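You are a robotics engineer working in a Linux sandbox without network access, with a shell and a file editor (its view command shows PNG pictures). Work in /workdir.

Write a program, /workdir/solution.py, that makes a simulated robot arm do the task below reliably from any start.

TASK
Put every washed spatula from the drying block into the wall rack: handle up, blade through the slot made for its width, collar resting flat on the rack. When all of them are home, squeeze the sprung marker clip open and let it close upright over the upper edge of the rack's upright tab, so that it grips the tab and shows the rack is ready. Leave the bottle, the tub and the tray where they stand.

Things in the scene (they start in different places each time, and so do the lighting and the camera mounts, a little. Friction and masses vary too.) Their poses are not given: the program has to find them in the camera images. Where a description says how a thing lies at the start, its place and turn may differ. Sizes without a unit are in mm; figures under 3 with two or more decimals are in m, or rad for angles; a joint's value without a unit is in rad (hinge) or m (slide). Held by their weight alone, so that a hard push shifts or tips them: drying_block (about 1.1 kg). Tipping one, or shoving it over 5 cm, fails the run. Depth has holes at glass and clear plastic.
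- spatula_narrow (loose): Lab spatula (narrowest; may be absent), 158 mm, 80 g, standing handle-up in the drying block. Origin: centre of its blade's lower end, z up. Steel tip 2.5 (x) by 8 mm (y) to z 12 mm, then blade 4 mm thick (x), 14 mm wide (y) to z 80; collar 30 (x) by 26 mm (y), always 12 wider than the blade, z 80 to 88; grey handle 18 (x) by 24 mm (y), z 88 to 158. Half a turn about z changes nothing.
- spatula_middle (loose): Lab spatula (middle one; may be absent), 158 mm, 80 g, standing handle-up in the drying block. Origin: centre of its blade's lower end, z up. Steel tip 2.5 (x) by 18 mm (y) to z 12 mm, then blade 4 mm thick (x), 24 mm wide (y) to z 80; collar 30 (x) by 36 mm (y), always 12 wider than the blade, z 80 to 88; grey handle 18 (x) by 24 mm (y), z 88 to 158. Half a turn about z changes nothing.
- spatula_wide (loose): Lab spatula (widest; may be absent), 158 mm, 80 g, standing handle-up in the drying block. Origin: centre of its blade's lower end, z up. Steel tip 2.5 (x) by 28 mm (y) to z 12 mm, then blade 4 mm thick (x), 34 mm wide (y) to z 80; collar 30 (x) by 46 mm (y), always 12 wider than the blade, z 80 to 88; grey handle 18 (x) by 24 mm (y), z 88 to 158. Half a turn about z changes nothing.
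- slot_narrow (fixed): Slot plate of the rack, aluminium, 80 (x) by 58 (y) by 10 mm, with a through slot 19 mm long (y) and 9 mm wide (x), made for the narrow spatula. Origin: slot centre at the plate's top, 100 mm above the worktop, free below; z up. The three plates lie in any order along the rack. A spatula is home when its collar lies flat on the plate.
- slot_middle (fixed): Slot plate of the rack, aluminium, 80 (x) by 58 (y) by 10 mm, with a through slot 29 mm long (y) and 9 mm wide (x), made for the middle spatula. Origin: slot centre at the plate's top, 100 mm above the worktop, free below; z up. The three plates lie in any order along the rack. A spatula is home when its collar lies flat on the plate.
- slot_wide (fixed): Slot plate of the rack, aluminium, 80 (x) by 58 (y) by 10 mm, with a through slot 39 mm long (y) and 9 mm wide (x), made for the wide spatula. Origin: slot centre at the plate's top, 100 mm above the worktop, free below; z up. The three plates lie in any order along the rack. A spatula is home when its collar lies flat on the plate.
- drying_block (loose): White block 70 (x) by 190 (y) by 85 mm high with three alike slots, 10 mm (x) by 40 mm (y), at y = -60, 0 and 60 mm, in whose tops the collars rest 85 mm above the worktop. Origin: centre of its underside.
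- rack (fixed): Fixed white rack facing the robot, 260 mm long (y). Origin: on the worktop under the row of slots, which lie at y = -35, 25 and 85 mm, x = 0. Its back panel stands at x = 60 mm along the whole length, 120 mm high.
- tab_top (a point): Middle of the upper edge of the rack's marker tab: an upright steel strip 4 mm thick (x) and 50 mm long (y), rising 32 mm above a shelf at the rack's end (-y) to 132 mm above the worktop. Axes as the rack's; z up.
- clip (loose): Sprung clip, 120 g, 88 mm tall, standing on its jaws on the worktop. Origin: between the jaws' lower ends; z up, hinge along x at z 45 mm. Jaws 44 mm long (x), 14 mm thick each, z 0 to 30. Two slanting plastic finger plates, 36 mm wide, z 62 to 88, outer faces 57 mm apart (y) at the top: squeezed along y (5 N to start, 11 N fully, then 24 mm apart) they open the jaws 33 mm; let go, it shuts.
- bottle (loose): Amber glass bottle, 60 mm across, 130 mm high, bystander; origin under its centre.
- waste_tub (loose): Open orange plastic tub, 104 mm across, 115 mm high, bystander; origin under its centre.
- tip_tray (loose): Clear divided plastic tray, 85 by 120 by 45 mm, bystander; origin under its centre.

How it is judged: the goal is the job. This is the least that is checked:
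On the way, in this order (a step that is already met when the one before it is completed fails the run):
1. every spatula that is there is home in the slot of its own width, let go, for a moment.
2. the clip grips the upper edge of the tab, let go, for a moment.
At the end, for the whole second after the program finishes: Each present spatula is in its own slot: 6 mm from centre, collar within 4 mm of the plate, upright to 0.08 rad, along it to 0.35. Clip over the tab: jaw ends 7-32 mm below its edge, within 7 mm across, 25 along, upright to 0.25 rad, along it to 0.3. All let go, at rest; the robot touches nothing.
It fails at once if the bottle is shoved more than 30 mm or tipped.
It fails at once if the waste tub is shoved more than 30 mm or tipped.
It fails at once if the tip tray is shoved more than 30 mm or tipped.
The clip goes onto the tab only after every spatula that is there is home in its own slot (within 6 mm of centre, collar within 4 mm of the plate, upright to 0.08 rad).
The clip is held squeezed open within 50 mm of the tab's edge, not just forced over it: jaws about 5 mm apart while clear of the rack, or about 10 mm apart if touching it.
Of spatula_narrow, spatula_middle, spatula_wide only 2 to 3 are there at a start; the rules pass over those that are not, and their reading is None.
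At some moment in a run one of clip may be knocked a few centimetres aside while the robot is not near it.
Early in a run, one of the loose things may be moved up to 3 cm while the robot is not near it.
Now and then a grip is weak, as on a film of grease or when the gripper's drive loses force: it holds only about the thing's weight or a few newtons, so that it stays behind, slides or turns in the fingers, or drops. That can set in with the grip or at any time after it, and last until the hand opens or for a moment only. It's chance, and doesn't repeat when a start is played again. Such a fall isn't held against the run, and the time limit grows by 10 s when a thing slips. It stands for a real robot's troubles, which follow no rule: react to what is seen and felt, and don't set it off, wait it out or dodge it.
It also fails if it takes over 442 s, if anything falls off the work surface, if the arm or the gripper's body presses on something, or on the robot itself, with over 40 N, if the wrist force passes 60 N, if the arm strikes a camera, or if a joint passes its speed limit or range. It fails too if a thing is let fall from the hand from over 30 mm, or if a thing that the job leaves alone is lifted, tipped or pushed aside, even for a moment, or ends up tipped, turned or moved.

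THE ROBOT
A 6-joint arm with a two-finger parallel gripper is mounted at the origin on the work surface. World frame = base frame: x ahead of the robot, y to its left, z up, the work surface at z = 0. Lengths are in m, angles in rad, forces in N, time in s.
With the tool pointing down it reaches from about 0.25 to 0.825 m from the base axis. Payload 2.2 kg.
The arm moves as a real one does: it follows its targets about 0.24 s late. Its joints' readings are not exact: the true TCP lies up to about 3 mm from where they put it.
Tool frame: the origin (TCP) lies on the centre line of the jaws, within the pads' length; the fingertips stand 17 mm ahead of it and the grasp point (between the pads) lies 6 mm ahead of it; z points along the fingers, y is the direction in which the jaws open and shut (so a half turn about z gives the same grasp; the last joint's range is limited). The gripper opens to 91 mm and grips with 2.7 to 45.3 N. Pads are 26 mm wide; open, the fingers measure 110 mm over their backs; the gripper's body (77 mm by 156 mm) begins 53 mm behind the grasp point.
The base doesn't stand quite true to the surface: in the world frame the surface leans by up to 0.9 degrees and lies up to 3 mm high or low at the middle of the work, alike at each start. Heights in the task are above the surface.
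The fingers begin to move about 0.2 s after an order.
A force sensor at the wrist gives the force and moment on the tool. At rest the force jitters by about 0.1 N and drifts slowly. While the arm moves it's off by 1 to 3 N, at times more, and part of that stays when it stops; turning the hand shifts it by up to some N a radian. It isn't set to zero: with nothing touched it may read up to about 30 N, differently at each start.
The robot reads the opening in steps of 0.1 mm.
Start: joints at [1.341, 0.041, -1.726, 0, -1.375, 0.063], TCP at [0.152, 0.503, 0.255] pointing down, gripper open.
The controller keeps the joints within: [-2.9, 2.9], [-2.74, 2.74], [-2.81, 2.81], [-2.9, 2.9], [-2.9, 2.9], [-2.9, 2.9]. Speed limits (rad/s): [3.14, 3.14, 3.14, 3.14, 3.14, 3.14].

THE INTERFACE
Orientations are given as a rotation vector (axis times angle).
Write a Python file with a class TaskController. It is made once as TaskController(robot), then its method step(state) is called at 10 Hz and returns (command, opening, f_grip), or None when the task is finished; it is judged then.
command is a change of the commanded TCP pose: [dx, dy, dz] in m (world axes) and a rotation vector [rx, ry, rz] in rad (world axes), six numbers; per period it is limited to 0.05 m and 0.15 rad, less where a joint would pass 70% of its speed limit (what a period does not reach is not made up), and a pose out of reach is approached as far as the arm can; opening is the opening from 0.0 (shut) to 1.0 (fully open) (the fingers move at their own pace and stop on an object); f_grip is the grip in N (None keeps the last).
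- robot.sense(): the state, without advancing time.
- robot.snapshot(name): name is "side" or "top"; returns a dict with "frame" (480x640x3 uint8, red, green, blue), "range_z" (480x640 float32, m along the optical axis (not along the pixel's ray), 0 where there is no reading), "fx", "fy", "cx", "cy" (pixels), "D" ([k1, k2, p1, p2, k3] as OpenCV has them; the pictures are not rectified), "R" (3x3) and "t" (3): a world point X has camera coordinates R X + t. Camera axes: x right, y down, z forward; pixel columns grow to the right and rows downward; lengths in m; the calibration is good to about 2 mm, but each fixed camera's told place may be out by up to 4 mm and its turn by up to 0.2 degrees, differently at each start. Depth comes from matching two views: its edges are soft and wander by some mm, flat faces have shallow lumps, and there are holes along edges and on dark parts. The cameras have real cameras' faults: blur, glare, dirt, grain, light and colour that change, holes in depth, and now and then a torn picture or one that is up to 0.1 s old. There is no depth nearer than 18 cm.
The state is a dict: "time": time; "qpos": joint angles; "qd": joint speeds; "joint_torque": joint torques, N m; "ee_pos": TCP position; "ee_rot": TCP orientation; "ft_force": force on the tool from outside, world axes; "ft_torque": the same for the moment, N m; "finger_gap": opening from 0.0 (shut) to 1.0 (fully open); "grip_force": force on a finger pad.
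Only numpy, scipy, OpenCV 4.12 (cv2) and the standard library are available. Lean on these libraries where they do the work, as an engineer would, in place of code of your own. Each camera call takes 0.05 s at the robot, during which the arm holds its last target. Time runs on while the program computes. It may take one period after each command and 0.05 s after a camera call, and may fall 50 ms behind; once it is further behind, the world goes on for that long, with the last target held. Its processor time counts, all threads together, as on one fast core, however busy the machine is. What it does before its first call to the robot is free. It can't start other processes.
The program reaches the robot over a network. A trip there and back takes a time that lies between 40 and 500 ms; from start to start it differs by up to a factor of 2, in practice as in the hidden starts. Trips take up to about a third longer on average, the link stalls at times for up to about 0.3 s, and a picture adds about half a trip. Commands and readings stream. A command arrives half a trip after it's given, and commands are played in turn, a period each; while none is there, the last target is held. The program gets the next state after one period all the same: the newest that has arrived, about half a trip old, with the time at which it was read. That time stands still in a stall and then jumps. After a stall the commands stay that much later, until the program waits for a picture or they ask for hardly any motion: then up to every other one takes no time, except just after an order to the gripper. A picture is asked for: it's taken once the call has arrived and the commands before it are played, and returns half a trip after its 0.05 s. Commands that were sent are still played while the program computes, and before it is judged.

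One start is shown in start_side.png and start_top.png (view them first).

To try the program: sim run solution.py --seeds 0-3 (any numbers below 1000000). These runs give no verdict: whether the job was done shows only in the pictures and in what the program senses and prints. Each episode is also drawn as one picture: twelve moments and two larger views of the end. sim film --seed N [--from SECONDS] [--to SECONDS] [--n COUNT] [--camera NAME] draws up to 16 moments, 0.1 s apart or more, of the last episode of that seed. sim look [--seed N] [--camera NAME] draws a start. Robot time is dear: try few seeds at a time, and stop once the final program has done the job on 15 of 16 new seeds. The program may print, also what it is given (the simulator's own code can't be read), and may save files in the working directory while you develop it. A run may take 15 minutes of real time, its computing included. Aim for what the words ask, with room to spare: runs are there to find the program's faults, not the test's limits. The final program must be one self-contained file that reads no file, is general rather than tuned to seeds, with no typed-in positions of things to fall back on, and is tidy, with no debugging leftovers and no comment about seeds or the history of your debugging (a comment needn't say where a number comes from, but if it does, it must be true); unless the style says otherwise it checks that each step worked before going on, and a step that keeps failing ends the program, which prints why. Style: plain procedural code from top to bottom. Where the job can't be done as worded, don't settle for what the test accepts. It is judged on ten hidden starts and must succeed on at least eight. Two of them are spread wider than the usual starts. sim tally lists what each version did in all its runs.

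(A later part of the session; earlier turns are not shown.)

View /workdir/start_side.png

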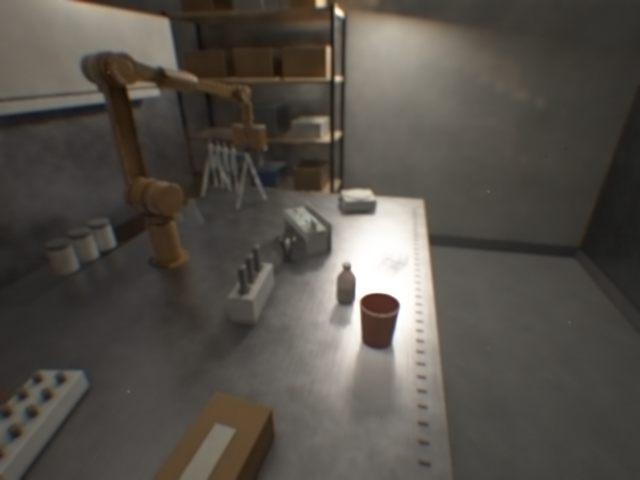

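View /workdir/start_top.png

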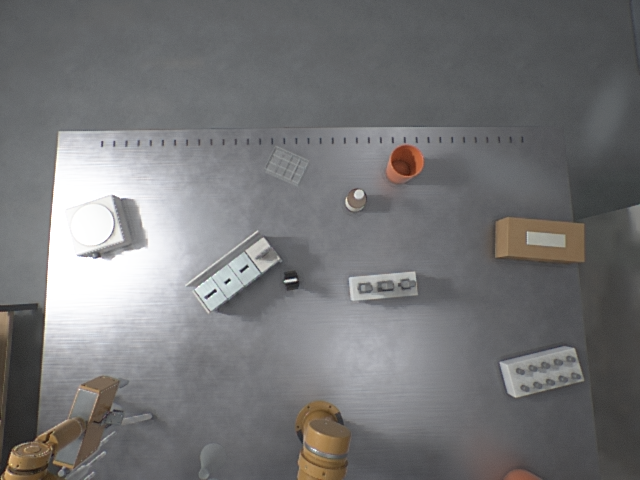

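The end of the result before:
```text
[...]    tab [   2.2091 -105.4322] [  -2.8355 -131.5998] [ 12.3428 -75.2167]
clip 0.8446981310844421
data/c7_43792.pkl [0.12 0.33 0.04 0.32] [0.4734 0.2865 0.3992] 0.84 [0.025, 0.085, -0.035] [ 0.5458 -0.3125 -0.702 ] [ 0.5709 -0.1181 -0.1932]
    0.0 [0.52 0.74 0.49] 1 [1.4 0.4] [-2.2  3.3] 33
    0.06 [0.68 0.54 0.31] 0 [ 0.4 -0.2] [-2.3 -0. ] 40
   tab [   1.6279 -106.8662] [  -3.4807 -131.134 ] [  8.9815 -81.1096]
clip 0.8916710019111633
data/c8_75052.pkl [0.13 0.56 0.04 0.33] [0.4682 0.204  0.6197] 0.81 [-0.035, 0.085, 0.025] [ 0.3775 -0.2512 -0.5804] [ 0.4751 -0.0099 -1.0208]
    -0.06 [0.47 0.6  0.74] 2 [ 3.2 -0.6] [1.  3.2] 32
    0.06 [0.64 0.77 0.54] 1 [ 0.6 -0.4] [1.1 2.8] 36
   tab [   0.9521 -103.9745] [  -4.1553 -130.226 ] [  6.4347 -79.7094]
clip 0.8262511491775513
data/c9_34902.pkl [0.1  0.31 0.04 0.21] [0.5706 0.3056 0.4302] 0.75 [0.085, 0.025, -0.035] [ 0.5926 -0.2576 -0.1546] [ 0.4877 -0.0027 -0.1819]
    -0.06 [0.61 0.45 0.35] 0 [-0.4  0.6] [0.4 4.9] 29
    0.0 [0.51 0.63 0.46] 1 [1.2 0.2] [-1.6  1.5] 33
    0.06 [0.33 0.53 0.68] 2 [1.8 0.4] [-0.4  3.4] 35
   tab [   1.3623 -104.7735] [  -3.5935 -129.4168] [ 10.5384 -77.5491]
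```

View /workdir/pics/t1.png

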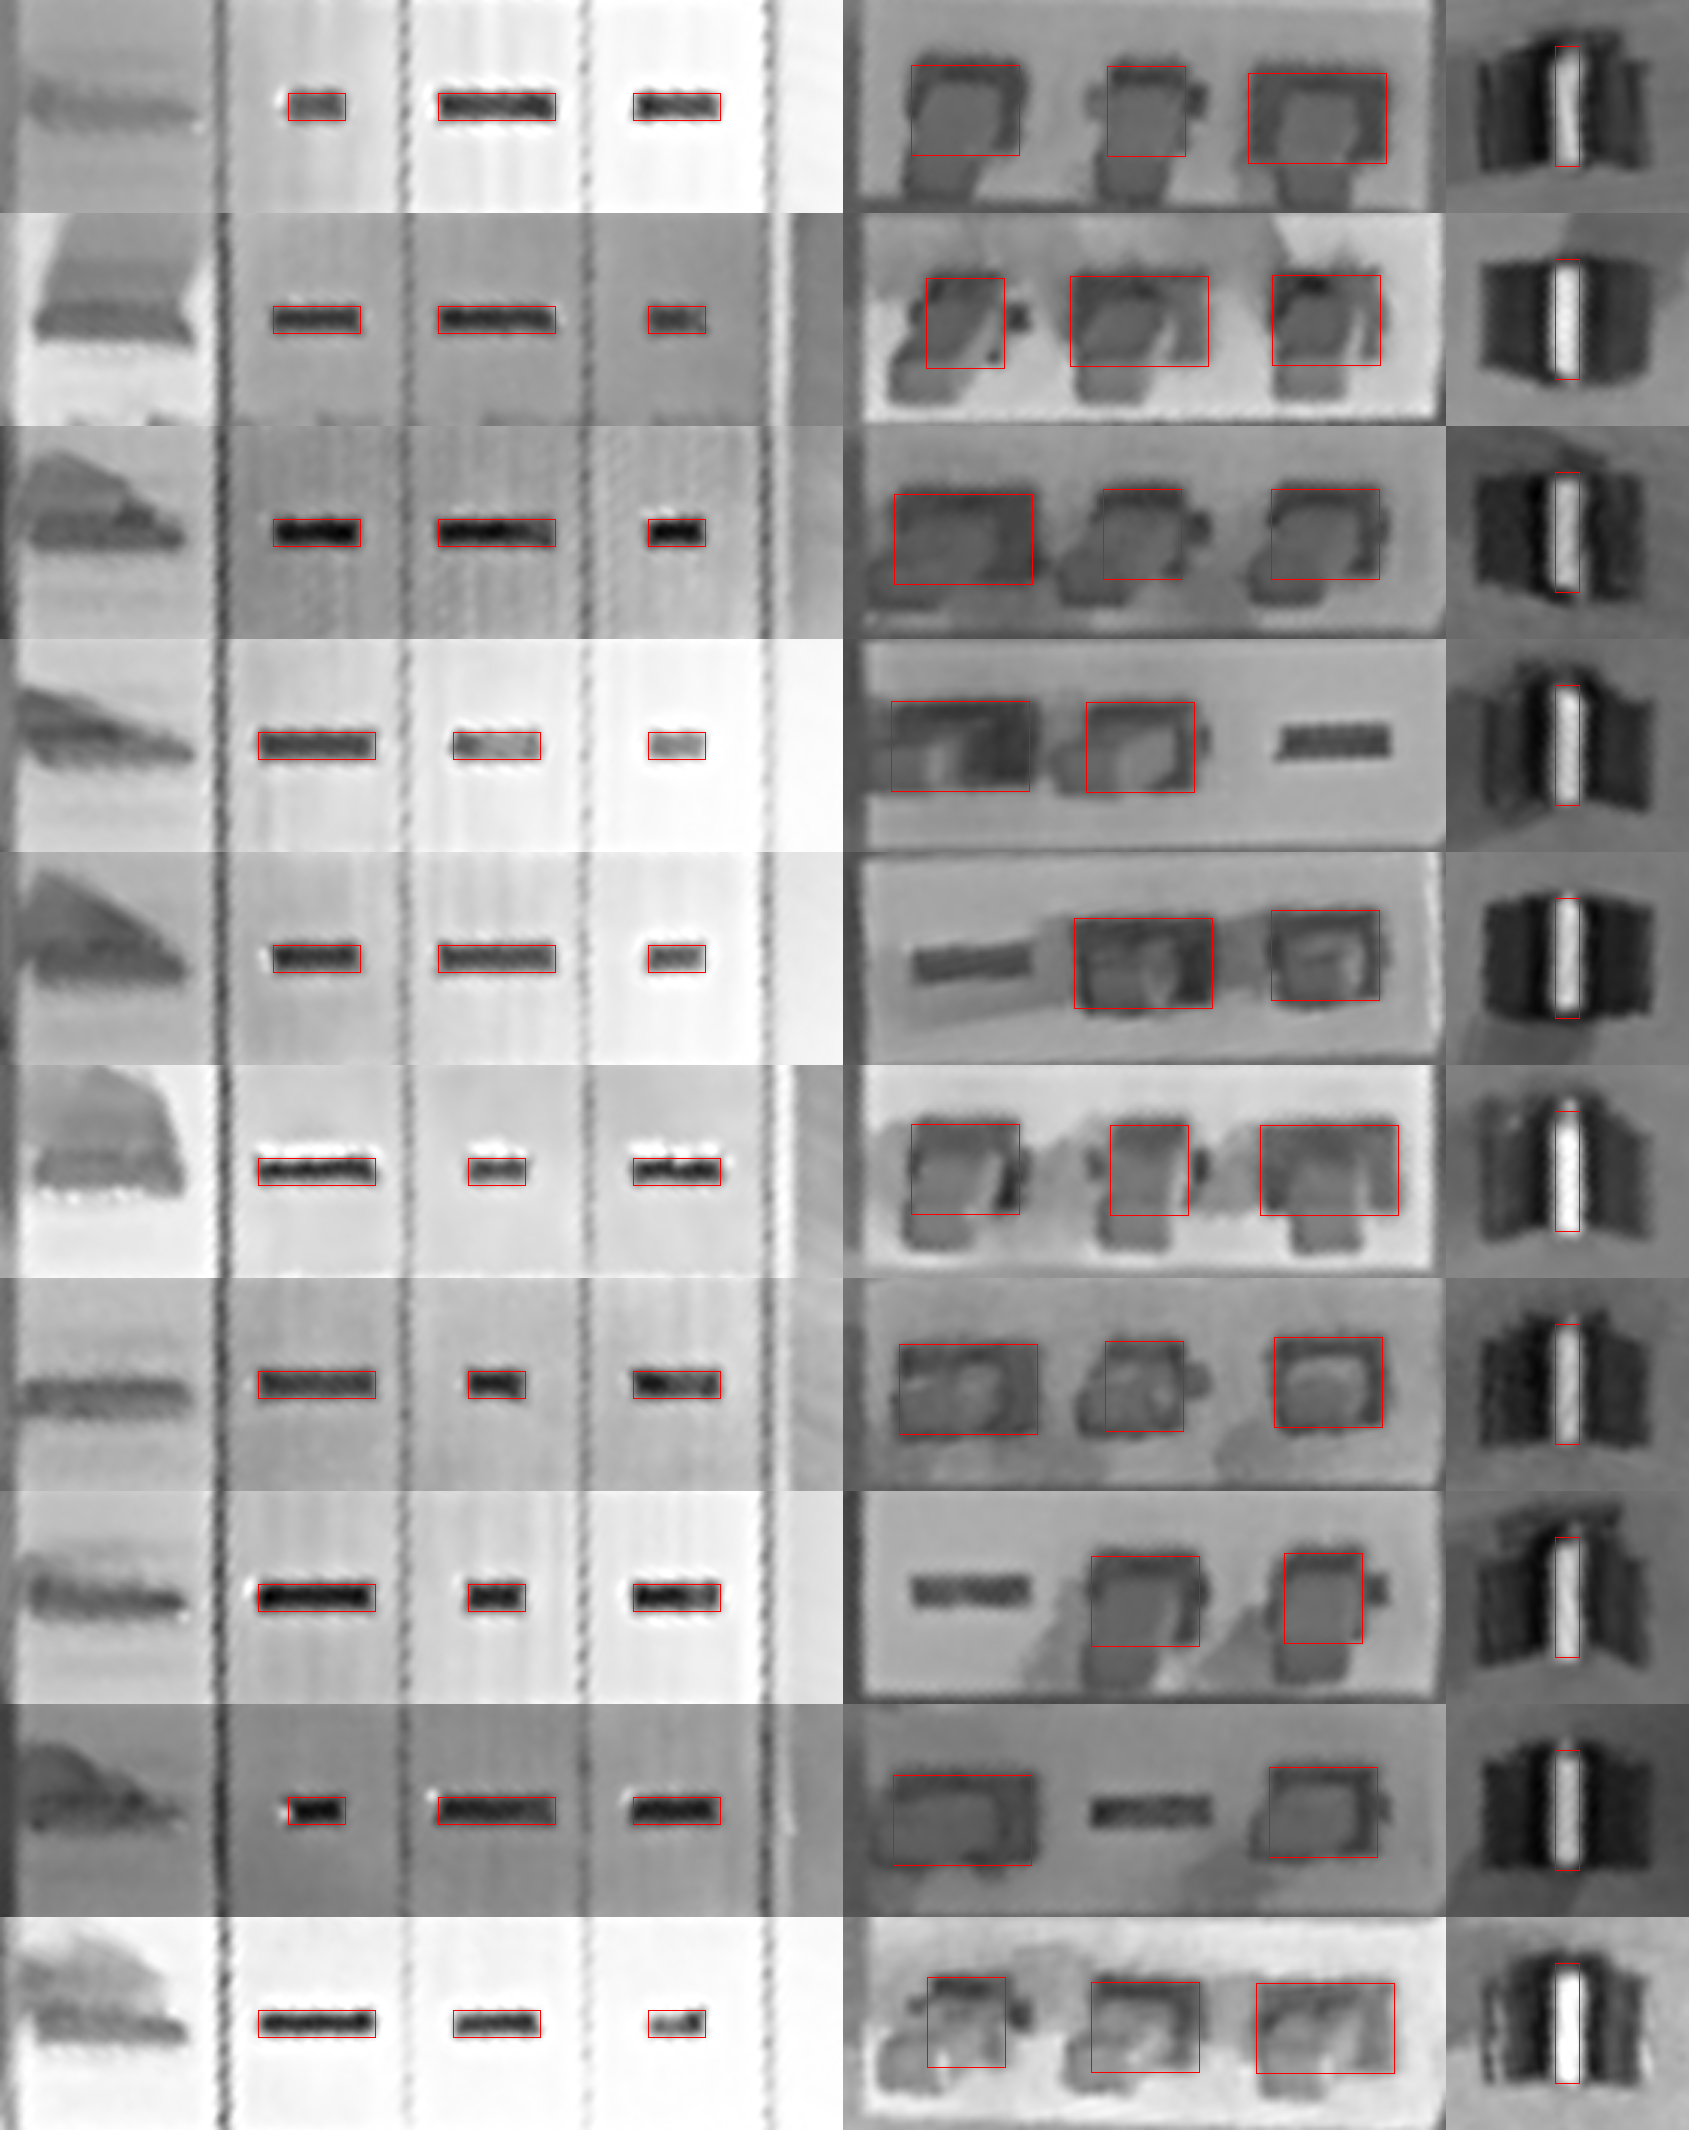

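```bash
cd /workdir; cat > part_mot.py <<'E'

# ---------------------------------------------------------------- moving

def hand_down(arm, yaw):
    """Tool rotation: fingers square to the worktop, jaws closing along the direction yaw."""
    z = np.array([arm.plane[0], arm.plane[1], -1.0])
    z /= np.linalg.norm(z)
    x = np.cross([np.cos(yaw), np.sin(yaw), 0], z)
    x /= np.linalg.norm(x)
    return Rotation.from_matrix(np.c_[x, np.cross(z, x), z])


def world(arm, xy, height):
    return np.array([*xy, height + surface_z(arm.plane, *xy)]) + arm.offset


def send(arm, pos=None, rot=None):
    """One control period: command the given pose, or hold the last one."""
    pos = arm.pos if pos is None else pos
    rot = arm.rot if rot is None else rot
    command = np.r_[pos - arm.pos, (rot * arm.rot.inv()).as_rotvec()]
    arm.pos, arm.rot = pos, rot
    yield command, arm.gap / MAX_GAP, arm.grip


def wait(arm, seconds):
    for _ in range(round(seconds / PERIOD)):
        yield from send(arm)


def move(arm, pos, rot=None, speed=0.25):
    """Smooth straight move; speed is the mean speed."""
    start, start_rot = arm.pos, arm.rot
    spin = np.zeros(3) if rot is None else (rot * start_rot.inv()).as_rotvec()
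    distance = np.linalg.norm(pos - start)
    seconds = max(distance / speed, np.linalg.norm(spin) / 0.7, 2.5 * np.sqrt(distance))
    steps = max(2, int(np.ceil(seconds / PERIOD)))
    for share in (1 - np.cos(np.pi * np.arange(1, steps + 1) / steps)) / 2:
        yield from send(arm, start + share * (pos - start), Rotation.from_rotvec(share * spin) * start_rot)
E
cat > exp_tail.py <<'E'
MAX_GAP=.091;PERIOD=.1
import pickle
def job(arm):
    v=look(arm.robot);arm.plane=v.plane;rk=find_rack(v);print(rk)
    arm.pos=arm.state['ee_pos'];arm.rot=Rotation.from_rotvec(arm.state['ee_rot'])
    tab=at(rk.pose,0,TAB_Y);yaw=rk.pose[2]
    arm.gap=.03
    yield from move(arm,world(arm,tab,.25),hand_down(arm,yaw))
    yield from move(arm,world(arm,tab,.122+.017));yield from wait(arm,2)
    for dx in (0,.004,-.004):
        yield from move(arm,world(arm,at(rk.pose,dx,TAB_Y),.122+.017));yield from wait(arm,1.5)
        arm.gap=0
        for g in (3,8,15):
            arm.grip=g;yield from wait(arm,2)
        arm.gap=.03;yield from wait(arm,1.5)
    yield from move(arm,world(arm,tab,.145+.017));arm.gap=0;yield from wait(arm,2.5)
    f0=arm.state['ft_force'][2]
    while arm.state['ft_force'][2]-f0<3: yield from send(arm,arm.pos-[0,0,.0003])
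    yield from wait(arm,2)
    yield from move(arm,world(arm,tab,.25));yield from wait(arm,2)
class TaskController:
    def __init__(s,robot):
        s.arm=SimpleNamespace(robot=robot,offset=np.zeros(3),gap=MAX_GAP,grip=10,pos=np.zeros(3));s.job=job(s.arm);s.log=[]
    def step(s,st):
        s.arm.state=st;r=next(s.job,None);s.log.append((st,s.arm.pos,s.arm.gap,s.arm.grip))
        if r is None: pickle.dump(s.log,open('/workdir/data/exp.pkl','wb'))
        return r
E
cat part_head.py part_vis.py part_mot.py exp_tail.py > exp.py; sim run exp.py --seeds 1; python3 -c "
import pickle,numpy as np
np.set_printoptions(precision=2,suppress=True,linewidth=200,floatmode='fixed')
L=pickle.load(open('data/exp.pkl','rb'))
for i,(s,p,g,f) in enumerate(L):
  if i%3==0 or i>len(L)-110 and i<len(L)-30: print(i,'%.2f'%s['time'],p[2].round(4),(s['ee_pos']-p)*1000,s['ft_force'],s['ft_torque']*100,g,f,'%.1f %.1f'%(s['finger_gap']*91,s['grip_force']))
"
```

```text
seed 1: ran (52.02 s, 0.37 s of it while the program computed)
  peaks (forces smoothed over 0.04 s; joint_speed as a share of its limit): {'wrist_N': 23.47, 'joint_speed': 0.39}
  printed:
    namespace(pose=array([0.54332825, 0.34923343, 0.43620333]), score=np.float64(0.8338305950164795), slot_y=[0.085, -0.035, 0.025])
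seed 1 drawn, picture: /workdir/pics/film_11_1.png
1 run
0 0.00 0.2546 [-2.44  1.39  0.04] [ 0.98 -6.13 -2.80] [-6.14  2.64 -6.71] 0.03 10 91.1 0.0
3 4.08 0.2539 [-37.90  21.57   0.69] [ 1.00 -6.13 -2.72] [-7.69  2.32 -6.53] 0.03 10 91.1 0.0
6 4.45 0.2526 [-109.08   62.04    2.04] [ 0.88 -6.20 -2.90] [-6.49  3.02 -7.55] 0.03 10 91.1 0.0
9 4.75 0.2509 [-186.16  107.82    6.34] [ 1.11 -5.71 -2.37] [-5.51  4.85 -6.39] 0.03 10 66.3 0.0
12 5.05 0.2492 [-234.30  135.41    7.16] [-0.49 -6.04 -3.02] [-5.73  4.54 -6.30] 0.03 10 33.5 0.0
15 5.35 0.2477 [-236.27  134.75    7.27] [ 0.71 -7.00 -2.05] [-5.02  1.42 -4.30] 0.03 10 30.1 0.0
18 5.65 0.2468 [-195.36  109.35    4.64] [ 2.66 -5.36 -3.85] [-7.17  1.58 -3.12] 0.03 10 30.1 0.0
21 5.96 0.2433 [-123.31   69.72    7.01] [ 0.30 -5.50 -3.83] [-7.43  0.95 -2.94] 0.03 10 30.1 0.0
24 6.26 0.2008 [-52.20  29.05  48.33] [ 2.24 -4.51 -1.69] [-8.17 -1.86 -2.18] 0.03 10 30.1 0.0
27 6.53 0.1486 [-13.56   6.32  99.50] [ 2.22 -5.44 -2.76] [-9.66 -3.75 -1.69] 0.03 10 30.1 0.0
30 6.86 0.1357 [  0.27   1.44 104.14] [ 2.07 -4.11 -2.20] [-4.77 -3.21 -1.81] 0.03 10 30.1 0.0
33 7.14 0.1357 [ 1.08  1.01 59.80] [ 1.52 -3.93 -2.57] [-8.07 -0.34 -1.33] 0.03 10 30.1 0.0
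36 7.43 0.1357 [ 0.24  0.67 14.71] [ 1.78 -5.01 -2.79] [-7.44 -0.64 -2.20] 0.03 10 30.1 0.0
39 7.72 0.1357 [0.26 0.52 2.38] [ 1.85 -5.06 -2.66] [-6.75 -0.24 -2.20] 0.03 10 30.1 0.0
42 8.03 0.1357 [0.19 0.47 1.12] [ 1.75 -5.00 -2.63] [-7.15 -0.27 -1.36] 0.03 10 30.1 0.0
45 8.32 0.1357 [0.11 0.43 0.86] [ 1.77 -4.95 -2.57] [-6.52 -1.04 -1.12] 0.03 10 30.1 0.0
48 8.60 0.1357 [0.09 0.42 0.82] [ 1.74 -4.93 -2.61] [-6.54  0.63 -0.51] 0.03 10 30.1 0.0
51 8.93 0.1357 [0.08 0.42 0.81] [ 1.74 -5.03 -2.59] [-6.25 -1.23 -2.44] 0.03 10 30.1 0.0
54 9.25 0.1357 [0.08 0.42 0.81] [ 1.85 -4.94 -2.59] [-7.04 -0.48 -2.08] 0.03 10 30.1 0.0
57 9.54 0.1357 [0.08 0.42 0.81] [ 1.84 -4.96 -2.63] [-6.11 -0.17 -2.19] 0.03 10 30.1 0.0
60 9.84 0.1357 [0.09 0.42 0.81] [ 1.78 -4.97 -2.51] [-7.47 -0.16 -1.27] 0.03 10 30.1 0.0
63 10.12 0.1357 [0.08 0.42 0.81] [ 1.77 -4.93 -2.47] [-6.12 -0.33 -2.36] 0.03 10 30.1 0.0
66 10.46 0.1357 [0.08 0.42 0.81] [ 1.75 -4.93 -2.57] [-7.03 -0.47 -1.48] 0.03 10 30.1 0.0
69 10.66 0.1357 [0.08 0.42 0.81] [ 1.78 -4.92 -2.47] [-7.08 -0.27 -2.29] 0 3 30.1 0.0
72 11.05 0.1357 [0.08 0.42 0.81] [ 1.78 -4.95 -2.55] [-6.49 -1.21 -1.08] 0 3 30.1 0.0
75 11.33 0.1357 [0.09 0.42 0.81] [ 1.79 -4.99 -2.54] [-6.78 -1.07 -1.31] 0 3 26.9 0.0
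78 11.61 0.1357 [-0.25  0.26  0.71] [-4.45 -7.44  3.25] [-49.97 111.59  -0.04] 0 3 6.4 3.1
81 11.93 0.1357 [-0.23  0.27  0.71] [-3.79 -7.26  3.19] [-49.00 105.29   0.53] 0 3 6.6 3.0
84 12.24 0.1357 [-0.23  0.27  0.71] [-3.78 -7.31  3.24] [-49.44 106.15  -0.14] 0 3 6.6 3.0
87 12.53 0.1357 [-0.23  0.27  0.71] [-3.81 -7.29  3.10] [-49.38 105.95  -1.11] 0 8 6.6 3.0
90 12.86 0.1357 [-0.23  0.27  0.71] [-3.85 -7.26  3.23] [-48.09 105.89   1.16] 0 8 6.6 3.0
93 13.16 0.1357 [-1.33 -0.25  0.60] [-8.95 -9.00  8.09] [-82.21 202.44   1.81] 0 8 4.0 8.0
96 13.46 0.1357 [-1.32 -0.25  0.61] [-8.76 -8.93  8.18] [-81.68 200.38   1.88] 0 8 4.0 8.0
99 13.74 0.1357 [-1.33 -0.25  0.61] [-8.76 -9.03  8.21] [-81.41 199.65   2.01] 0 8 4.0 8.0
102 14.04 0.1357 [-1.32 -0.25  0.61] [-8.81 -8.97  8.21] [-82.36 200.16   3.05] 0 8 4.0 8.0
105 14.35 0.1357 [-1.33 -0.25  0.60] [-8.81 -9.00  8.19] [-81.99 201.06   2.44] 0 8 4.0 8.0
108 14.56 0.1357 [-1.33 -0.25  0.60] [-8.83 -8.93  8.17] [-81.44 201.00   2.08] 0 15 4.0 8.0
111 14.95 0.1357 [-1.33 -0.25  0.60] [-8.79 -8.99  8.17] [-82.17 200.26   1.24] 0 15 4.0 8.0
114 15.25 0.1357 [-1.32 -0.25  0.61] [-8.73 -8.89  8.04] [-81.03 198.29   2.47] 0 15 3.8 15.0
117 15.52 0.1357 [-1.32 -0.25  0.60] [-8.67 -8.92  8.08] [-81.22 198.41   2.66] 0 15 3.8 15.0
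120 15.81 0.1357 [-1.32 -0.25  0.61] [-8.69 -8.88  8.14] [-81.27 199.72   2.66] 0 15 3.8 15.0
123 16.09 0.1357 [-1.32 -0.25  0.61] [-8.79 -8.99  8.04] [-80.86 199.40   2.58] 0 15 3.8 15.0
126 16.45 0.1357 [-1.32 -0.25  0.61] [-8.70 -8.97  8.10] [-83.12 199.04   3.21] 0 15 3.8 15.0
129 16.73 0.1357 [-1.32 -0.25  0.61] [-8.81 -8.93  8.10] [-81.47 198.66   1.93] 0.03 15 3.8 15.0
132 17.04 0.1357 [-1.32 -0.25  0.61] [-8.82 -9.06  8.02] [-80.91 199.27   2.71] 0.03 15 3.8 15.0
135 17.36 0.1357 [-0.16  0.31  0.48] [ 2.10 -5.03 -2.64] [-5.16 -3.32 -1.55] 0.03 15 10.0 0.0
138 17.65 0.1357 [-0.18  0.28  0.42] [ 1.67 -5.10 -2.98] [-8.13 -0.52 -2.26] 0.03 15 29.8 0.0
141 17.94 0.1357 [-0.18  0.29  0.44] [ 1.81 -4.97 -2.78] [-6.96 -1.27 -1.78] 0.03 15 30.1 0.0
144 18.25 0.1356 [-3.80 -1.40  0.46] [ 1.84 -5.03 -2.79] [-7.23 -0.91 -1.86] 0.03 15 30.1 0.0
147 18.55 0.1356 [-3.80 -1.40  0.46] [ 1.75 -4.95 -2.85] [-7.11 -0.21 -2.22] 0.03 15 30.1 0.0
150 18.82 0.1356 [-4.05 -1.53 -1.15] [ 1.72 -5.23 -2.66] [-8.11 -0.90 -1.78] 0.03 15 30.1 0.0
153 19.06 0.1356 [-1.79 -0.41 -1.84] [ 1.51 -5.15 -3.01] [-6.21 -1.09 -1.17] 0.03 15 30.1 0.0
156 19.43 0.1356 [0.06 0.51 0.53] [ 1.86 -5.07 -2.80] [-7.27 -0.74 -0.28] 0.03 15 30.1 0.0
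159 19.74 0.1356 [0.07 0.51 0.76] [ 1.67 -5.16 -2.82] [-8.13 -0.38 -1.68] 0 3 30.1 0.0
162 20.05 0.1356 [0.12 0.36 0.80] [ 1.59 -5.08 -2.86] [-8.01 -1.28 -1.88] 0 3 30.1 0.0
165 20.30 0.1356 [0.24 0.06 0.81] [ 1.64 -5.04 -2.97] [-7.64 -1.76 -1.26] 0 3 30.1 0.0
168 20.62 0.1356 [0.25 0.05 0.81] [ 1.68 -5.08 -2.96] [-7.11 -0.19 -1.94] 0 3 17.1 0.0
171 20.95 0.1356 [-1.17 -0.61  0.77] [-4.03 -7.06 -0.55] [-42.96 107.12   1.99] 0 3 12.0 3.0
174 21.22 0.1356 [-1.17 -0.61  0.77] [-3.97 -6.96 -0.43] [-43.72 106.01   1.80] 0 3 12.0 3.0
177 21.54 0.1356 [-1.17 -0.61  0.77] [-4.00 -6.96 -0.50] [-43.10 106.49   2.55] 0 3 12.0 3.0
180 21.80 0.1356 [-1.17 -0.61  0.76] [-4.05 -6.96 -0.43] [-43.22 107.69   0.66] 0 8 12.0 3.0
183 22.12 0.1356 [-1.17 -0.61  0.77] [-4.07 -6.97 -0.50] [-42.96 107.24   1.63] 0 8 12.0 3.0
186 22.46 0.1356 [-3.35 -1.62  0.75] [-13.26 -10.05   4.03] [-102.03  283.18    0.78] 0 8 6.8 8.0
189 22.66 0.1356 [-3.35 -1.63  0.75] [-13.33  -9.99   4.07] [-103.13  282.22   -0.09] 0 8 6.8 8.0
192 23.06 0.1356 [-3.35 -1.62  0.75] [-13.38 -10.00   4.03] [-102.60  283.16    1.42] 0 8 6.8 8.0
195 23.34 0.1356 [-3.35 -1.62  0.75] [-13.45 -10.03   4.05] [-102.57  282.59    1.83] 0 8 6.8 8.0
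198 23.61 0.1356 [-3.35 -1.63  0.75] [-13.37 -10.02   4.03] [-102.22  283.09    1.48] 0 8 6.8 8.0
201 23.89 0.1356 [-3.35 -1.62  0.75] [-13.32 -10.01   4.09] [-102.99  282.96    1.28] 0 15 6.8 8.0
204 24.26 0.1356 [-3.35 -1.63  0.75] [-13.33 -10.00   4.03] [-102.96  283.17    1.52] 0 15 6.8 8.0
207 24.54 0.1356 [-4.61 -2.21  0.76] [-16.35 -10.87   5.30] [-116.40  337.48    1.74] 0 15 3.8 15.0
210 24.82 0.1356 [-4.61 -2.21  0.76] [-16.41 -10.83   5.35] [-116.74  338.57    2.23] 0 15 3.8 15.0
213 25.15 0.1356 [-4.61 -2.21  0.76] [-16.43 -10.90   5.34] [-116.90  338.37    2.73] 0 15 3.8 15.0
216 25.41 0.1356 [-4.61 -2.21  0.76] [-16.38 -10.85   5.23] [-115.63  338.52    2.12] 0 15 3.8 15.0
219 25.75 0.1356 [-4.61 -2.21  0.76] [-16.39 -10.79   5.31] [-116.28  337.78    2.83] 0.03 15 3.8 15.0
222 26.05 0.1356 [-4.61 -2.21  0.76] [-16.33 -10.83   5.35] [-116.57  338.62    1.92] 0.03 15 3.8 15.0
225 26.35 0.1356 [-4.61 -2.21  0.76] [-16.36 -10.89   5.37] [-116.44  338.99    1.30] 0.03 15 3.8 15.0
228 26.66 0.1356 [-1.48 -0.80  0.86] [ 1.82 -5.01 -2.47] [-7.12 -1.86 -1.13] 0.03 15 19.5 0.0
231 26.87 0.1356 [-1.50 -0.80  0.83] [ 1.71 -5.01 -2.65] [-5.91 -1.77 -2.03] 0.03 15 29.8 0.0
234 27.26 0.1356 [0.32 0.04 0.81] [ 1.66 -5.08 -2.77] [-7.81 -1.21 -1.78] 0.03 15 30.1 0.0
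237 27.56 0.1357 [5.76 2.57 0.78] [ 1.77 -5.04 -2.75] [-7.21 -1.36 -2.01] 0.03 15 30.1 0.0
240 27.83 0.1357 [5.75 2.57 0.77] [ 1.77 -5.01 -2.74] [-7.15 -2.07 -0.58] 0.03 15 30.1 0.0
243 28.15 0.1357 [6.16 2.77 1.46] [ 2.11 -4.49 -2.62] [-5.26 -1.53 -1.13] 0.03 15 30.1 0.0
246 28.44 0.1357 [1.10 0.27 1.04] [ 1.90 -5.15 -2.80] [-7.06 -0.78 -0.92] 0.03 15 30.1 0.0
249 28.73 0.1357 [ 0.44 -0.05  0.88] [ 1.71 -5.06 -2.73] [-6.81 -0.31 -2.23] 0.03 15 30.1 0.0
252 29.06 0.1357 [ 0.33 -0.11  0.82] [ 1.84 -5.01 -2.77] [-6.91 -1.04 -1.26] 0 3 30.1 0.0
255 29.33 0.1357 [ 0.32 -0.11  0.81] [ 1.92 -5.08 -2.75] [-5.74 -0.60 -2.71] 0 3 30.1 0.0
258 29.66 0.1357 [ 0.44 -0.34  0.84] [ 1.96 -5.01 -2.74] [-6.80 -0.81 -1.93] 0 3 30.1 0.0
261 29.96 0.1357 [0.19 0.23 0.85] [ 1.94 -4.98 -2.78] [-7.23 -0.56 -3.27] 0 3 14.4 0.0
264 30.25 0.1357 [1.54 0.90 0.85] [ 7.41 -3.16 -5.89] [  26.47 -105.07   -2.18] 0 3 5.6 3.0
267 30.55 0.1357 [1.54 0.90 0.85] [ 7.45 -3.14 -5.87] [  26.40 -105.46   -1.39] 0 3 5.6 3.0
270 30.82 0.1357 [1.54 0.90 0.85] [ 7.47 -3.11 -5.97] [  26.52 -104.58   -1.19] 0 3 5.6 3.0
273 31.16 0.1357 [1.54 0.90 0.85] [ 7.46 -3.21 -6.01] [  26.32 -105.21   -1.58] 0 8 5.6 3.0
276 31.45 0.1357 [1.54 0.90 0.85] [ 7.35 -3.21 -5.90] [  26.14 -104.92   -1.81] 0 8 5.6 3.0
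279 31.74 0.1357 [2.20 1.20 0.84] [ 7.96 -2.31 -6.72] [  43.17 -113.33   -0.71] 0 8 4.0 8.0
282 32.02 0.1357 [2.20 1.21 0.85] [ 7.96 -2.19 -6.82] [  42.68 -113.91   -0.98] 0 8 4.0 8.0
285 32.35 0.1357 [2.20 1.20 0.85] [ 7.94 -2.23 -6.69] [  43.02 -114.24   -1.27] 0 8 4.0 8.0
288 32.62 0.1357 [2.20 1.21 0.85] [ 7.90 -2.23 -6.75] [  43.83 -113.53   -0.85] 0 8 4.0 8.0
291 32.86 0.1357 [2.20 1.21 0.85] [ 7.88 -2.36 -6.69] [  42.20 -114.10   -1.90] 0 8 4.0 8.0
294 33.25 0.1357 [2.20 1.21 0.85] [ 7.90 -2.28 -6.71] [  42.55 -113.57    0.15] 0 15 4.0 8.0
297 33.54 0.1357 [2.20 1.20 0.85] [ 7.89 -2.13 -6.66] [  42.29 -113.81   -1.47] 0 15 4.0 8.0
300 33.85 0.1357 [2.20 1.21 0.84] [ 8.28 -2.20 -6.94] [  43.75 -116.97   -0.98] 0 15 3.8 15.0
303 34.10 0.1357 [2.21 1.21 0.84] [ 8.08 -2.09 -6.93] [  44.11 -117.27   -0.73] 0 15 3.8 15.0
306 34.44 0.1357 [2.21 1.21 0.84] [ 8.12 -2.16 -6.83] [  43.72 -117.55   -1.41] 0 15 3.8 15.0
309 34.74 0.1357 [2.21 1.21 0.84] [ 8.15 -2.06 -6.89] [  44.46 -116.73   -1.66] 0 15 3.8 15.0
312 34.98 0.1357 [2.20 1.21 0.85] [ 8.14 -2.13 -6.95] [  45.00 -117.14   -0.85] 0.03 15 3.8 15.0
315 35.36 0.1357 [2.21 1.21 0.84] [ 8.18 -2.17 -6.89] [  43.59 -117.79   -0.98] 0.03 15 3.8 15.0
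318 35.64 0.1357 [2.21 1.21 0.85] [ 8.13 -2.17 -6.85] [  43.40 -117.07   -0.83] 0.03 15 3.8 15.0
321 35.90 0.1357 [1.98 1.10 0.86] [ 1.46 -5.01 -2.47] [-8.10  0.62 -1.95] 0.03 15 14.1 0.0
324 36.23 0.1357 [1.98 1.10 0.85] [ 1.55 -5.04 -2.69] [-7.23  0.07 -1.19] 0.03 15 29.9 0.0
327 36.53 0.139 [ 1.45  0.85 -2.52] [ 1.52 -4.97 -2.59] [-5.97  0.37 -1.39] 0.03 15 30.1 0.0
330 36.86 0.1587 [ -1.65  -0.59 -22.13] [ 1.60 -5.05 -2.65] [-7.18 -0.20 -2.58] 0.03 15 30.1 0.0
333 37.16 0.1587 [ -1.64  -0.59 -22.12] [ 1.48 -5.02 -2.46] [-8.11  0.02 -1.90] 0 15 30.1 0.0
336 37.46 0.1587 [ -5.20  -2.34 -16.84] [ 1.90 -4.90 -2.62] [-7.79  1.17 -0.85] 0 15 30.1 0.0
339 37.75 0.1587 [-0.38  0.04 -1.12] [ 1.92 -4.93 -2.93] [-6.12 -0.67 -1.73] 0 15 24.8 0.0
342 38.04 0.1587 [-0.02  0.22  0.41] [ 1.53 -4.96 -2.74] [-7.31 -0.70 -1.32] 0 15 0.6 0.0
345 38.34 0.1587 [0.11 0.29 0.67] [ 1.74 -5.05 -2.72] [-6.91 -0.04 -2.47] 0 15 0.4 0.0
348 38.58 0.1587 [0.14 0.30 0.71] [ 1.85 -4.98 -2.67] [-5.98 -0.65 -1.11] 0 15 0.4 0.0
351 38.94 0.1587 [0.15 0.30 0.73] [ 1.66 -4.97 -2.64] [-7.01 -0.47 -1.72] 0 15 0.4 0.0
354 39.23 0.1587 [0.21 0.34 1.26] [ 1.75 -5.01 -2.69] [-7.82 -1.18 -0.98] 0 15 0.4 0.0
356 39.44 0.1584 [0.08 0.58 1.51] [ 1.79 -4.98 -2.68] [-7.34 -0.83 -2.05] 0 15 0.4 0.0
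357 39.53 0.1581 [0.08 0.59 1.82] [ 1.77 -5.03 -2.68] [-6.90 -1.21 -1.49] 0 15 0.4 0.0
358 39.65 0.1578 [0.08 0.58 2.11] [ 1.81 -5.03 -2.69] [-5.89 -1.64 -2.93] 0 15 0.4 0.0
359 39.74 0.1575 [0.08 0.58 2.41] [ 1.71 -5.01 -2.67] [-5.83 -0.45 -2.07] 0 15 0.4 0.0
360 39.81 0.1572 [0.08 0.58 2.72] [ 1.77 -5.00 -2.58] [-7.04 -0.73 -2.30] 0 15 0.4 0.0
361 39.85 0.1569 [0.08 0.58 3.01] [ 1.80 -4.98 -2.72] [-7.28 -0.33 -1.91] 0 15 0.4 0.0
362 39.99 0.1566 [0.08 0.58 3.32] [ 1.74 -5.04 -2.61] [-7.61  0.05 -2.39] 0 15 0.4 0.0
363 40.08 0.1563 [0.07 0.58 3.61] [ 1.71 -5.06 -2.68] [-6.43 -0.06 -1.41] 0 15 0.4 0.0
364 40.23 0.156 [0.08 0.58 3.92] [ 1.74 -4.95 -2.65] [-6.83 -0.19 -1.34] 0 15 0.4 0.0
365 40.32 0.1557 [0.08 0.58 4.21] [ 1.69 -5.03 -2.59] [-6.35 -0.41 -0.76] 0 15 0.4 0.0
366 40.40 0.1554 [0.08 0.58 4.51] [ 1.72 -5.11 -2.63] [-6.98 -0.47 -1.45] 0 15 0.4 0.0
367 40.52 0.1551 [0.08 0.58 4.82] [ 1.71 -4.97 -2.71] [-6.72 -1.60 -2.62] 0 15 0.4 0.0
368 40.65 0.1548 [0.08 0.58 5.12] [ 1.63 -4.98 -2.65] [-7.04 -0.92 -2.37] 0 15 0.4 0.0
369 40.73 0.1545 [0.08 0.58 5.42] [ 1.74 -5.10 -2.64] [-6.32 -0.86 -2.16] 0 15 0.4 0.0
370 40.83 0.1542 [0.08 0.58 5.71] [ 1.76 -4.99 -2.63] [-6.59 -0.01 -0.76] 0 15 0.4 0.0
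371 40.93 0.1539 [0.57 0.83 6.01] [ 1.66 -5.13 -2.59] [-7.29 -1.47 -0.53] 0 15 0.4 0.0
372 41.06 0.1536 [0.94 1.01 6.31] [ 1.80 -4.85 -2.52] [-7.73 -0.57 -2.30] 0 15 0.4 0.0
373 41.12 0.1533 [1.04 1.06 6.27] [ 1.96 -5.02 -2.46] [-7.05 -0.87 -2.40] 0 15 0.4 0.0
374 41.22 0.153 [1.16 1.12 5.73] [ 1.93 -5.19 -2.69] [-5.85 -0.43 -1.43] 0 15 0.4 0.0
375 41.32 0.1527 [1.27 1.17 5.42] [ 1.74 -4.99 -2.48] [-6.36 -0.59 -0.94] 0 15 0.4 0.0
376 41.40 0.1524 [1.37 1.22 5.39] [ 1.55 -5.03 -2.36] [-7.32 -0.35 -1.05] 0 15 0.4 0.0
377 41.54 0.1521 [0.98 1.03 4.67] [ 1.48 -5.26 -2.07] [-7.40 -0.37 -2.57] 0 15 0.4 0.0
378 41.65 0.1518 [0.40 0.74 3.87] [ 1.55 -4.92 -2.84] [-6.44 -0.03 -2.39] 0 15 0.4 0.0
379 41.75 0.1515 [0.22 0.65 3.63] [ 1.64 -5.06 -2.35] [-7.47 -0.56 -2.21] 0 15 0.4 0.0
380 41.85 0.1512 [0.14 0.61 3.53] [ 1.62 -5.09 -2.42] [-7.06 -1.04 -2.12] 0 15 0.4 0.0
381 41.95 0.1509 [0.09 0.59 3.48] [ 1.65 -5.07 -2.34] [-6.78  0.62 -1.36] 0 15 0.4 0.0
382 42.00 0.1506 [0.08 0.58 3.60] [ 1.70 -4.99 -2.36] [-6.59 -1.03 -1.27] 0 15 0.4 0.0
383 42.13 0.1503 [0.05 0.57 3.47] [ 1.59 -5.00 -2.31] [-5.64 -0.47 -1.98] 0 15 0.4 0.0
384 42.26 0.15 [0.04 0.56 3.37] [ 1.79 -5.01 -2.28] [-6.05 -0.33 -0.65] 0 15 0.4 0.0
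385 42.34 0.1497 [0.03 0.56 3.42] [ 1.80 -5.05 -2.33] [-6.23  0.74 -0.98] 0 15 0.4 0.0
386 42.42 0.1494 [0.03 0.56 3.49] [ 1.59 -4.99 -2.48] [-6.88 -0.48 -2.32] 0 15 0.4 0.0
387 42.54 0.1491 [0.03 0.56 3.41] [ 1.70 -4.82 -2.31] [-7.40 -0.10 -0.85] 0 15 0.4 0.0
388 42.65 0.1488 [0.03 0.55 3.38] [ 1.63 -5.05 -2.49] [-7.05  0.36 -1.66] 0 15 0.4 0.0
389 42.72 0.1485 [0.03 0.55 3.49] [ 1.75 -4.97 -2.28] [-6.19 -0.19 -2.10] 0 15 0.4 0.0
390 42.81 0.1482 [0.03 0.55 3.51] [ 1.79 -5.07 -2.59] [-6.65 -1.47 -0.83] 0 15 0.4 0.0
391 42.95 0.1479 [0.03 0.55 3.39] [ 1.63 -5.03 -2.57] [-6.51 -0.88 -1.47] 0 15 0.4 0.0
392 43.05 0.1476 [0.03 0.55 3.39] [ 1.63 -5.24 -2.51] [-7.53 -1.03 -1.41] 0 15 0.4 0.0
393 43.14 0.1473 [0.02 0.55 3.41] [ 1.55 -5.01 -2.50] [-6.97 -0.87 -1.05] 0 15 0.4 0.0
394 43.25 0.147 [0.03 0.56 3.39] [ 1.59 -4.94 -2.58] [-6.47 -1.85 -1.32] 0 15 0.4 0.0
395 43.33 0.1467 [0.03 0.55 3.44] [ 1.53 -4.97 -2.50] [-6.36 -0.71 -1.64] 0 15 0.4 0.0
396 43.42 0.1464 [0.02 0.55 3.46] [ 1.60 -5.08 -2.49] [-7.34  0.28 -1.14] 0 15 0.4 0.0
397 43.54 0.1461 [0.03 0.55 3.41] [ 1.45 -4.93 -2.55] [-6.28 -0.99 -2.23] 0 15 0.4 0.0
398 43.65 0.1458 [0.03 0.55 3.38] [ 1.80 -5.13 -2.43] [-6.23 -1.42 -1.47] 0 15 0.4 0.0
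399 43.74 0.1455 [0.03 0.55 3.41] [ 1.57 -5.03 -2.53] [-6.72 -0.28 -2.19] 0 15 0.4 0.0
400 43.83 0.1452 [0.07 0.46 3.46] [ 1.91 -5.05 -2.59] [-6.24 -1.78 -2.31] 0 15 0.4 0.0
401 43.90 0.1449 [0.16 0.25 3.54] [ 1.72 -5.27 -2.60] [-6.84  0.02 -1.75] 0 15 0.4 0.0
402 44.04 0.1446 [0.19 0.16 3.41] [ 1.60 -4.96 -2.41] [-6.12 -0.27 -1.78] 0 15 0.4 0.0
403 44.12 0.1443 [0.19 0.16 3.46] [ 1.77 -5.09 -2.52] [-6.81 -0.65 -1.45] 0 15 0.4 0.0
404 44.22 0.144 [0.19 0.17 3.49] [ 1.71 -5.21 -2.41] [-6.61  0.19 -1.63] 0 15 0.4 0.0
405 44.32 0.1437 [0.19 0.16 3.48] [ 1.67 -5.06 -2.56] [-5.90 -0.97 -1.89] 0 15 0.4 0.0
406 44.42 0.1434 [0.19 0.17 3.46] [ 1.60 -5.09 -2.45] [-6.77  0.09 -1.13] 0 15 0.4 0.0
407 44.54 0.1431 [0.19 0.17 3.41] [ 1.68 -5.06 -2.38] [-7.09  0.25 -2.24] 0 15 0.4 0.0
408 44.63 0.1428 [0.19 0.16 3.43] [ 1.76 -5.04 -2.53] [-7.26 -1.13 -2.48] 0 15 0.4 0.0
409 44.73 0.1425 [0.19 0.17 3.46] [ 1.70 -5.09 -2.68] [-7.43 -2.17 -1.00] 0 15 0.4 0.0
410 44.83 0.1422 [0.19 0.16 3.43] [ 1.74 -5.13 -2.69] [-7.65 -1.11 -1.38] 0 15 0.4 0.0
411 44.93 0.1419 [0.19 0.16 3.43] [ 1.77 -5.16 -2.67] [-6.25 -0.00 -0.35] 0 15 0.4 0.0
412 45.02 0.1416 [0.20 0.17 3.47] [ 1.76 -5.11 -2.29] [-7.09 -0.43 -1.92] 0 15 0.4 0.2
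413 45.14 0.1413 [0.22 0.17 3.72] [ 1.07 -5.33 -0.91] [-13.68  13.29  -2.31] 0 15 0.4 0.8
414 45.20 0.141 [0.23 0.18 4.00] [ 0.53 -5.50 -0.11] [-17.17  21.75  -1.05] 0 15 0.4 1.2
415 45.30 0.141 [0.24 0.18 3.97] [-0.29 -5.86  1.32] [-24.26  39.46  -1.47] 0 15 0.4 1.9
416 45.43 0.141 [0.26 0.19 3.92] [-1.75 -6.50  3.65] [-34.34  65.89  -1.01] 0 15 0.4 3.1
417 45.55 0.141 [0.27 0.19 3.90] [-2.33 -6.69  4.66] [-38.89  76.98  -1.40] 0 15 0.4 3.6
418 45.62 0.141 [0.27 0.20 3.90] [-2.62 -6.82  5.28] [-41.23  84.09  -2.18] 0 15 0.4 3.9
419 45.73 0.141 [0.28 0.20 3.87] [-3.18 -7.02  6.36] [-45.04  95.22  -2.02] 0 15 0.4 4.5
420 45.86 0.141 [0.27 0.19 3.82] [-3.59 -7.01  9.78] [-46.72 103.87  -1.11] 0 15 0.4 6.2
421 45.93 0.141 [0.28 0.20 3.82] [-3.97 -7.15  9.95] [-50.15 111.34  -1.25] 0 15 0.4 6.3
422 46.03 0.141 [0.29 0.20 3.82] [-4.32 -7.33 10.17] [-52.91 118.83  -2.28] 0 15 0.4 6.4
423 46.15 0.141 [0.29 0.20 3.82] [-4.56 -7.46 10.26] [-54.71 121.57  -2.18] 0 15 0.4 6.4
424 46.24 0.141 [0.29 0.20 3.82] [-4.71 -7.53 10.31] [-55.13 123.53  -1.75] 0 15 0.4 6.4
425 46.33 0.141 [0.29 0.20 3.82] [-4.68 -7.52 10.45] [-56.23 123.92  -1.60] 0 15 0.4 6.5
426 46.44 0.141 [0.29 0.20 3.82] [-4.80 -7.53 10.30] [-55.82 125.54  -2.46] 0 15 0.4 6.5
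427 46.54 0.141 [0.29 0.20 3.82] [-4.80 -7.54 10.34] [-56.63 125.06  -1.22] 0 15 0.4 6.5
428 46.64 0.141 [0.29 0.20 3.82] [-4.79 -7.64 10.35] [-57.16 126.02  -2.01] 0 15 0.4 6.5
429 46.72 0.141 [0.29 0.20 3.82] [-4.80 -7.62 10.37] [-56.70 125.38  -1.55] 0 15 0.4 6.5
430 46.85 0.141 [0.29 0.20 3.82] [-4.81 -7.60 10.34] [-56.92 125.02  -1.38] 0 15 0.4 6.5
431 46.95 0.141 [0.29 0.20 3.82] [-4.80 -7.54 10.30] [-55.93 126.27  -1.48] 0 15 0.4 6.5
432 47.05 0.141 [0.29 0.20 3.82] [-4.77 -7.61 10.39] [-56.44 125.34  -1.59] 0 15 0.4 6.5
433 47.12 0.141 [0.29 0.20 3.81] [-4.81 -7.53 10.47] [-56.43 126.27  -1.91] 0 15 0.4 6.5
434 47.25 0.141 [0.29 0.20 3.81] [-4.78 -7.47 10.36] [-56.55 125.60  -2.00] 0 15 0.4 6.5
435 47.33 0.1441 [0.29 0.20 0.63] [-4.78 -7.59 10.48] [-56.47 125.80  -1.22] 0 15 0.4 6.5
438 47.64 0.1846 [  0.29   0.20 -39.86] [-4.76 -7.54 10.39] [-56.62 125.83  -2.20] 0 15 0.4 6.5
441 47.92 0.2343 [  0.29   0.20 -89.52] [-4.79 -7.57 10.45] [-56.97 124.25  -2.89] 0 15 0.4 6.5
444 48.24 0.2467 [  -0.46   -0.16 -101.58] [ 2.12 -5.37 -2.95] [-5.02 -5.23 -0.43] 0 15 0.4 0.0
447 48.53 0.2467 [ -0.45  -0.13 -58.95] [ 2.34 -5.32 -2.24] [-5.80 -1.46 -1.76] 0 15 0.4 0.0
450 48.85 0.2467 [  0.68   0.44 -10.68] [ 1.73 -5.19 -1.82] [-6.68 -0.56 -1.78] 0 15 0.4 0.0
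453 49.13 0.2467 [ 0.14  0.17 -0.67] [ 1.84 -5.39 -2.53] [-6.97 -0.96 -2.23] 0 15 0.4 0.0
456 49.36 0.2467 [0.09 0.15 0.36] [ 1.72 -5.08 -2.71] [-7.86 -1.13 -1.90] 0 15 0.4 0.0
459 49.69 0.2467 [0.16 0.18 0.74] [ 1.78 -5.15 -2.72] [-7.23 -0.52 -1.95] 0 15 0.4 0.0
462 50.02 0.2467 [0.17 0.19 0.80] [ 1.72 -5.15 -2.65] [-7.18 -0.70 -1.13] 0 15 0.4 0.0
```

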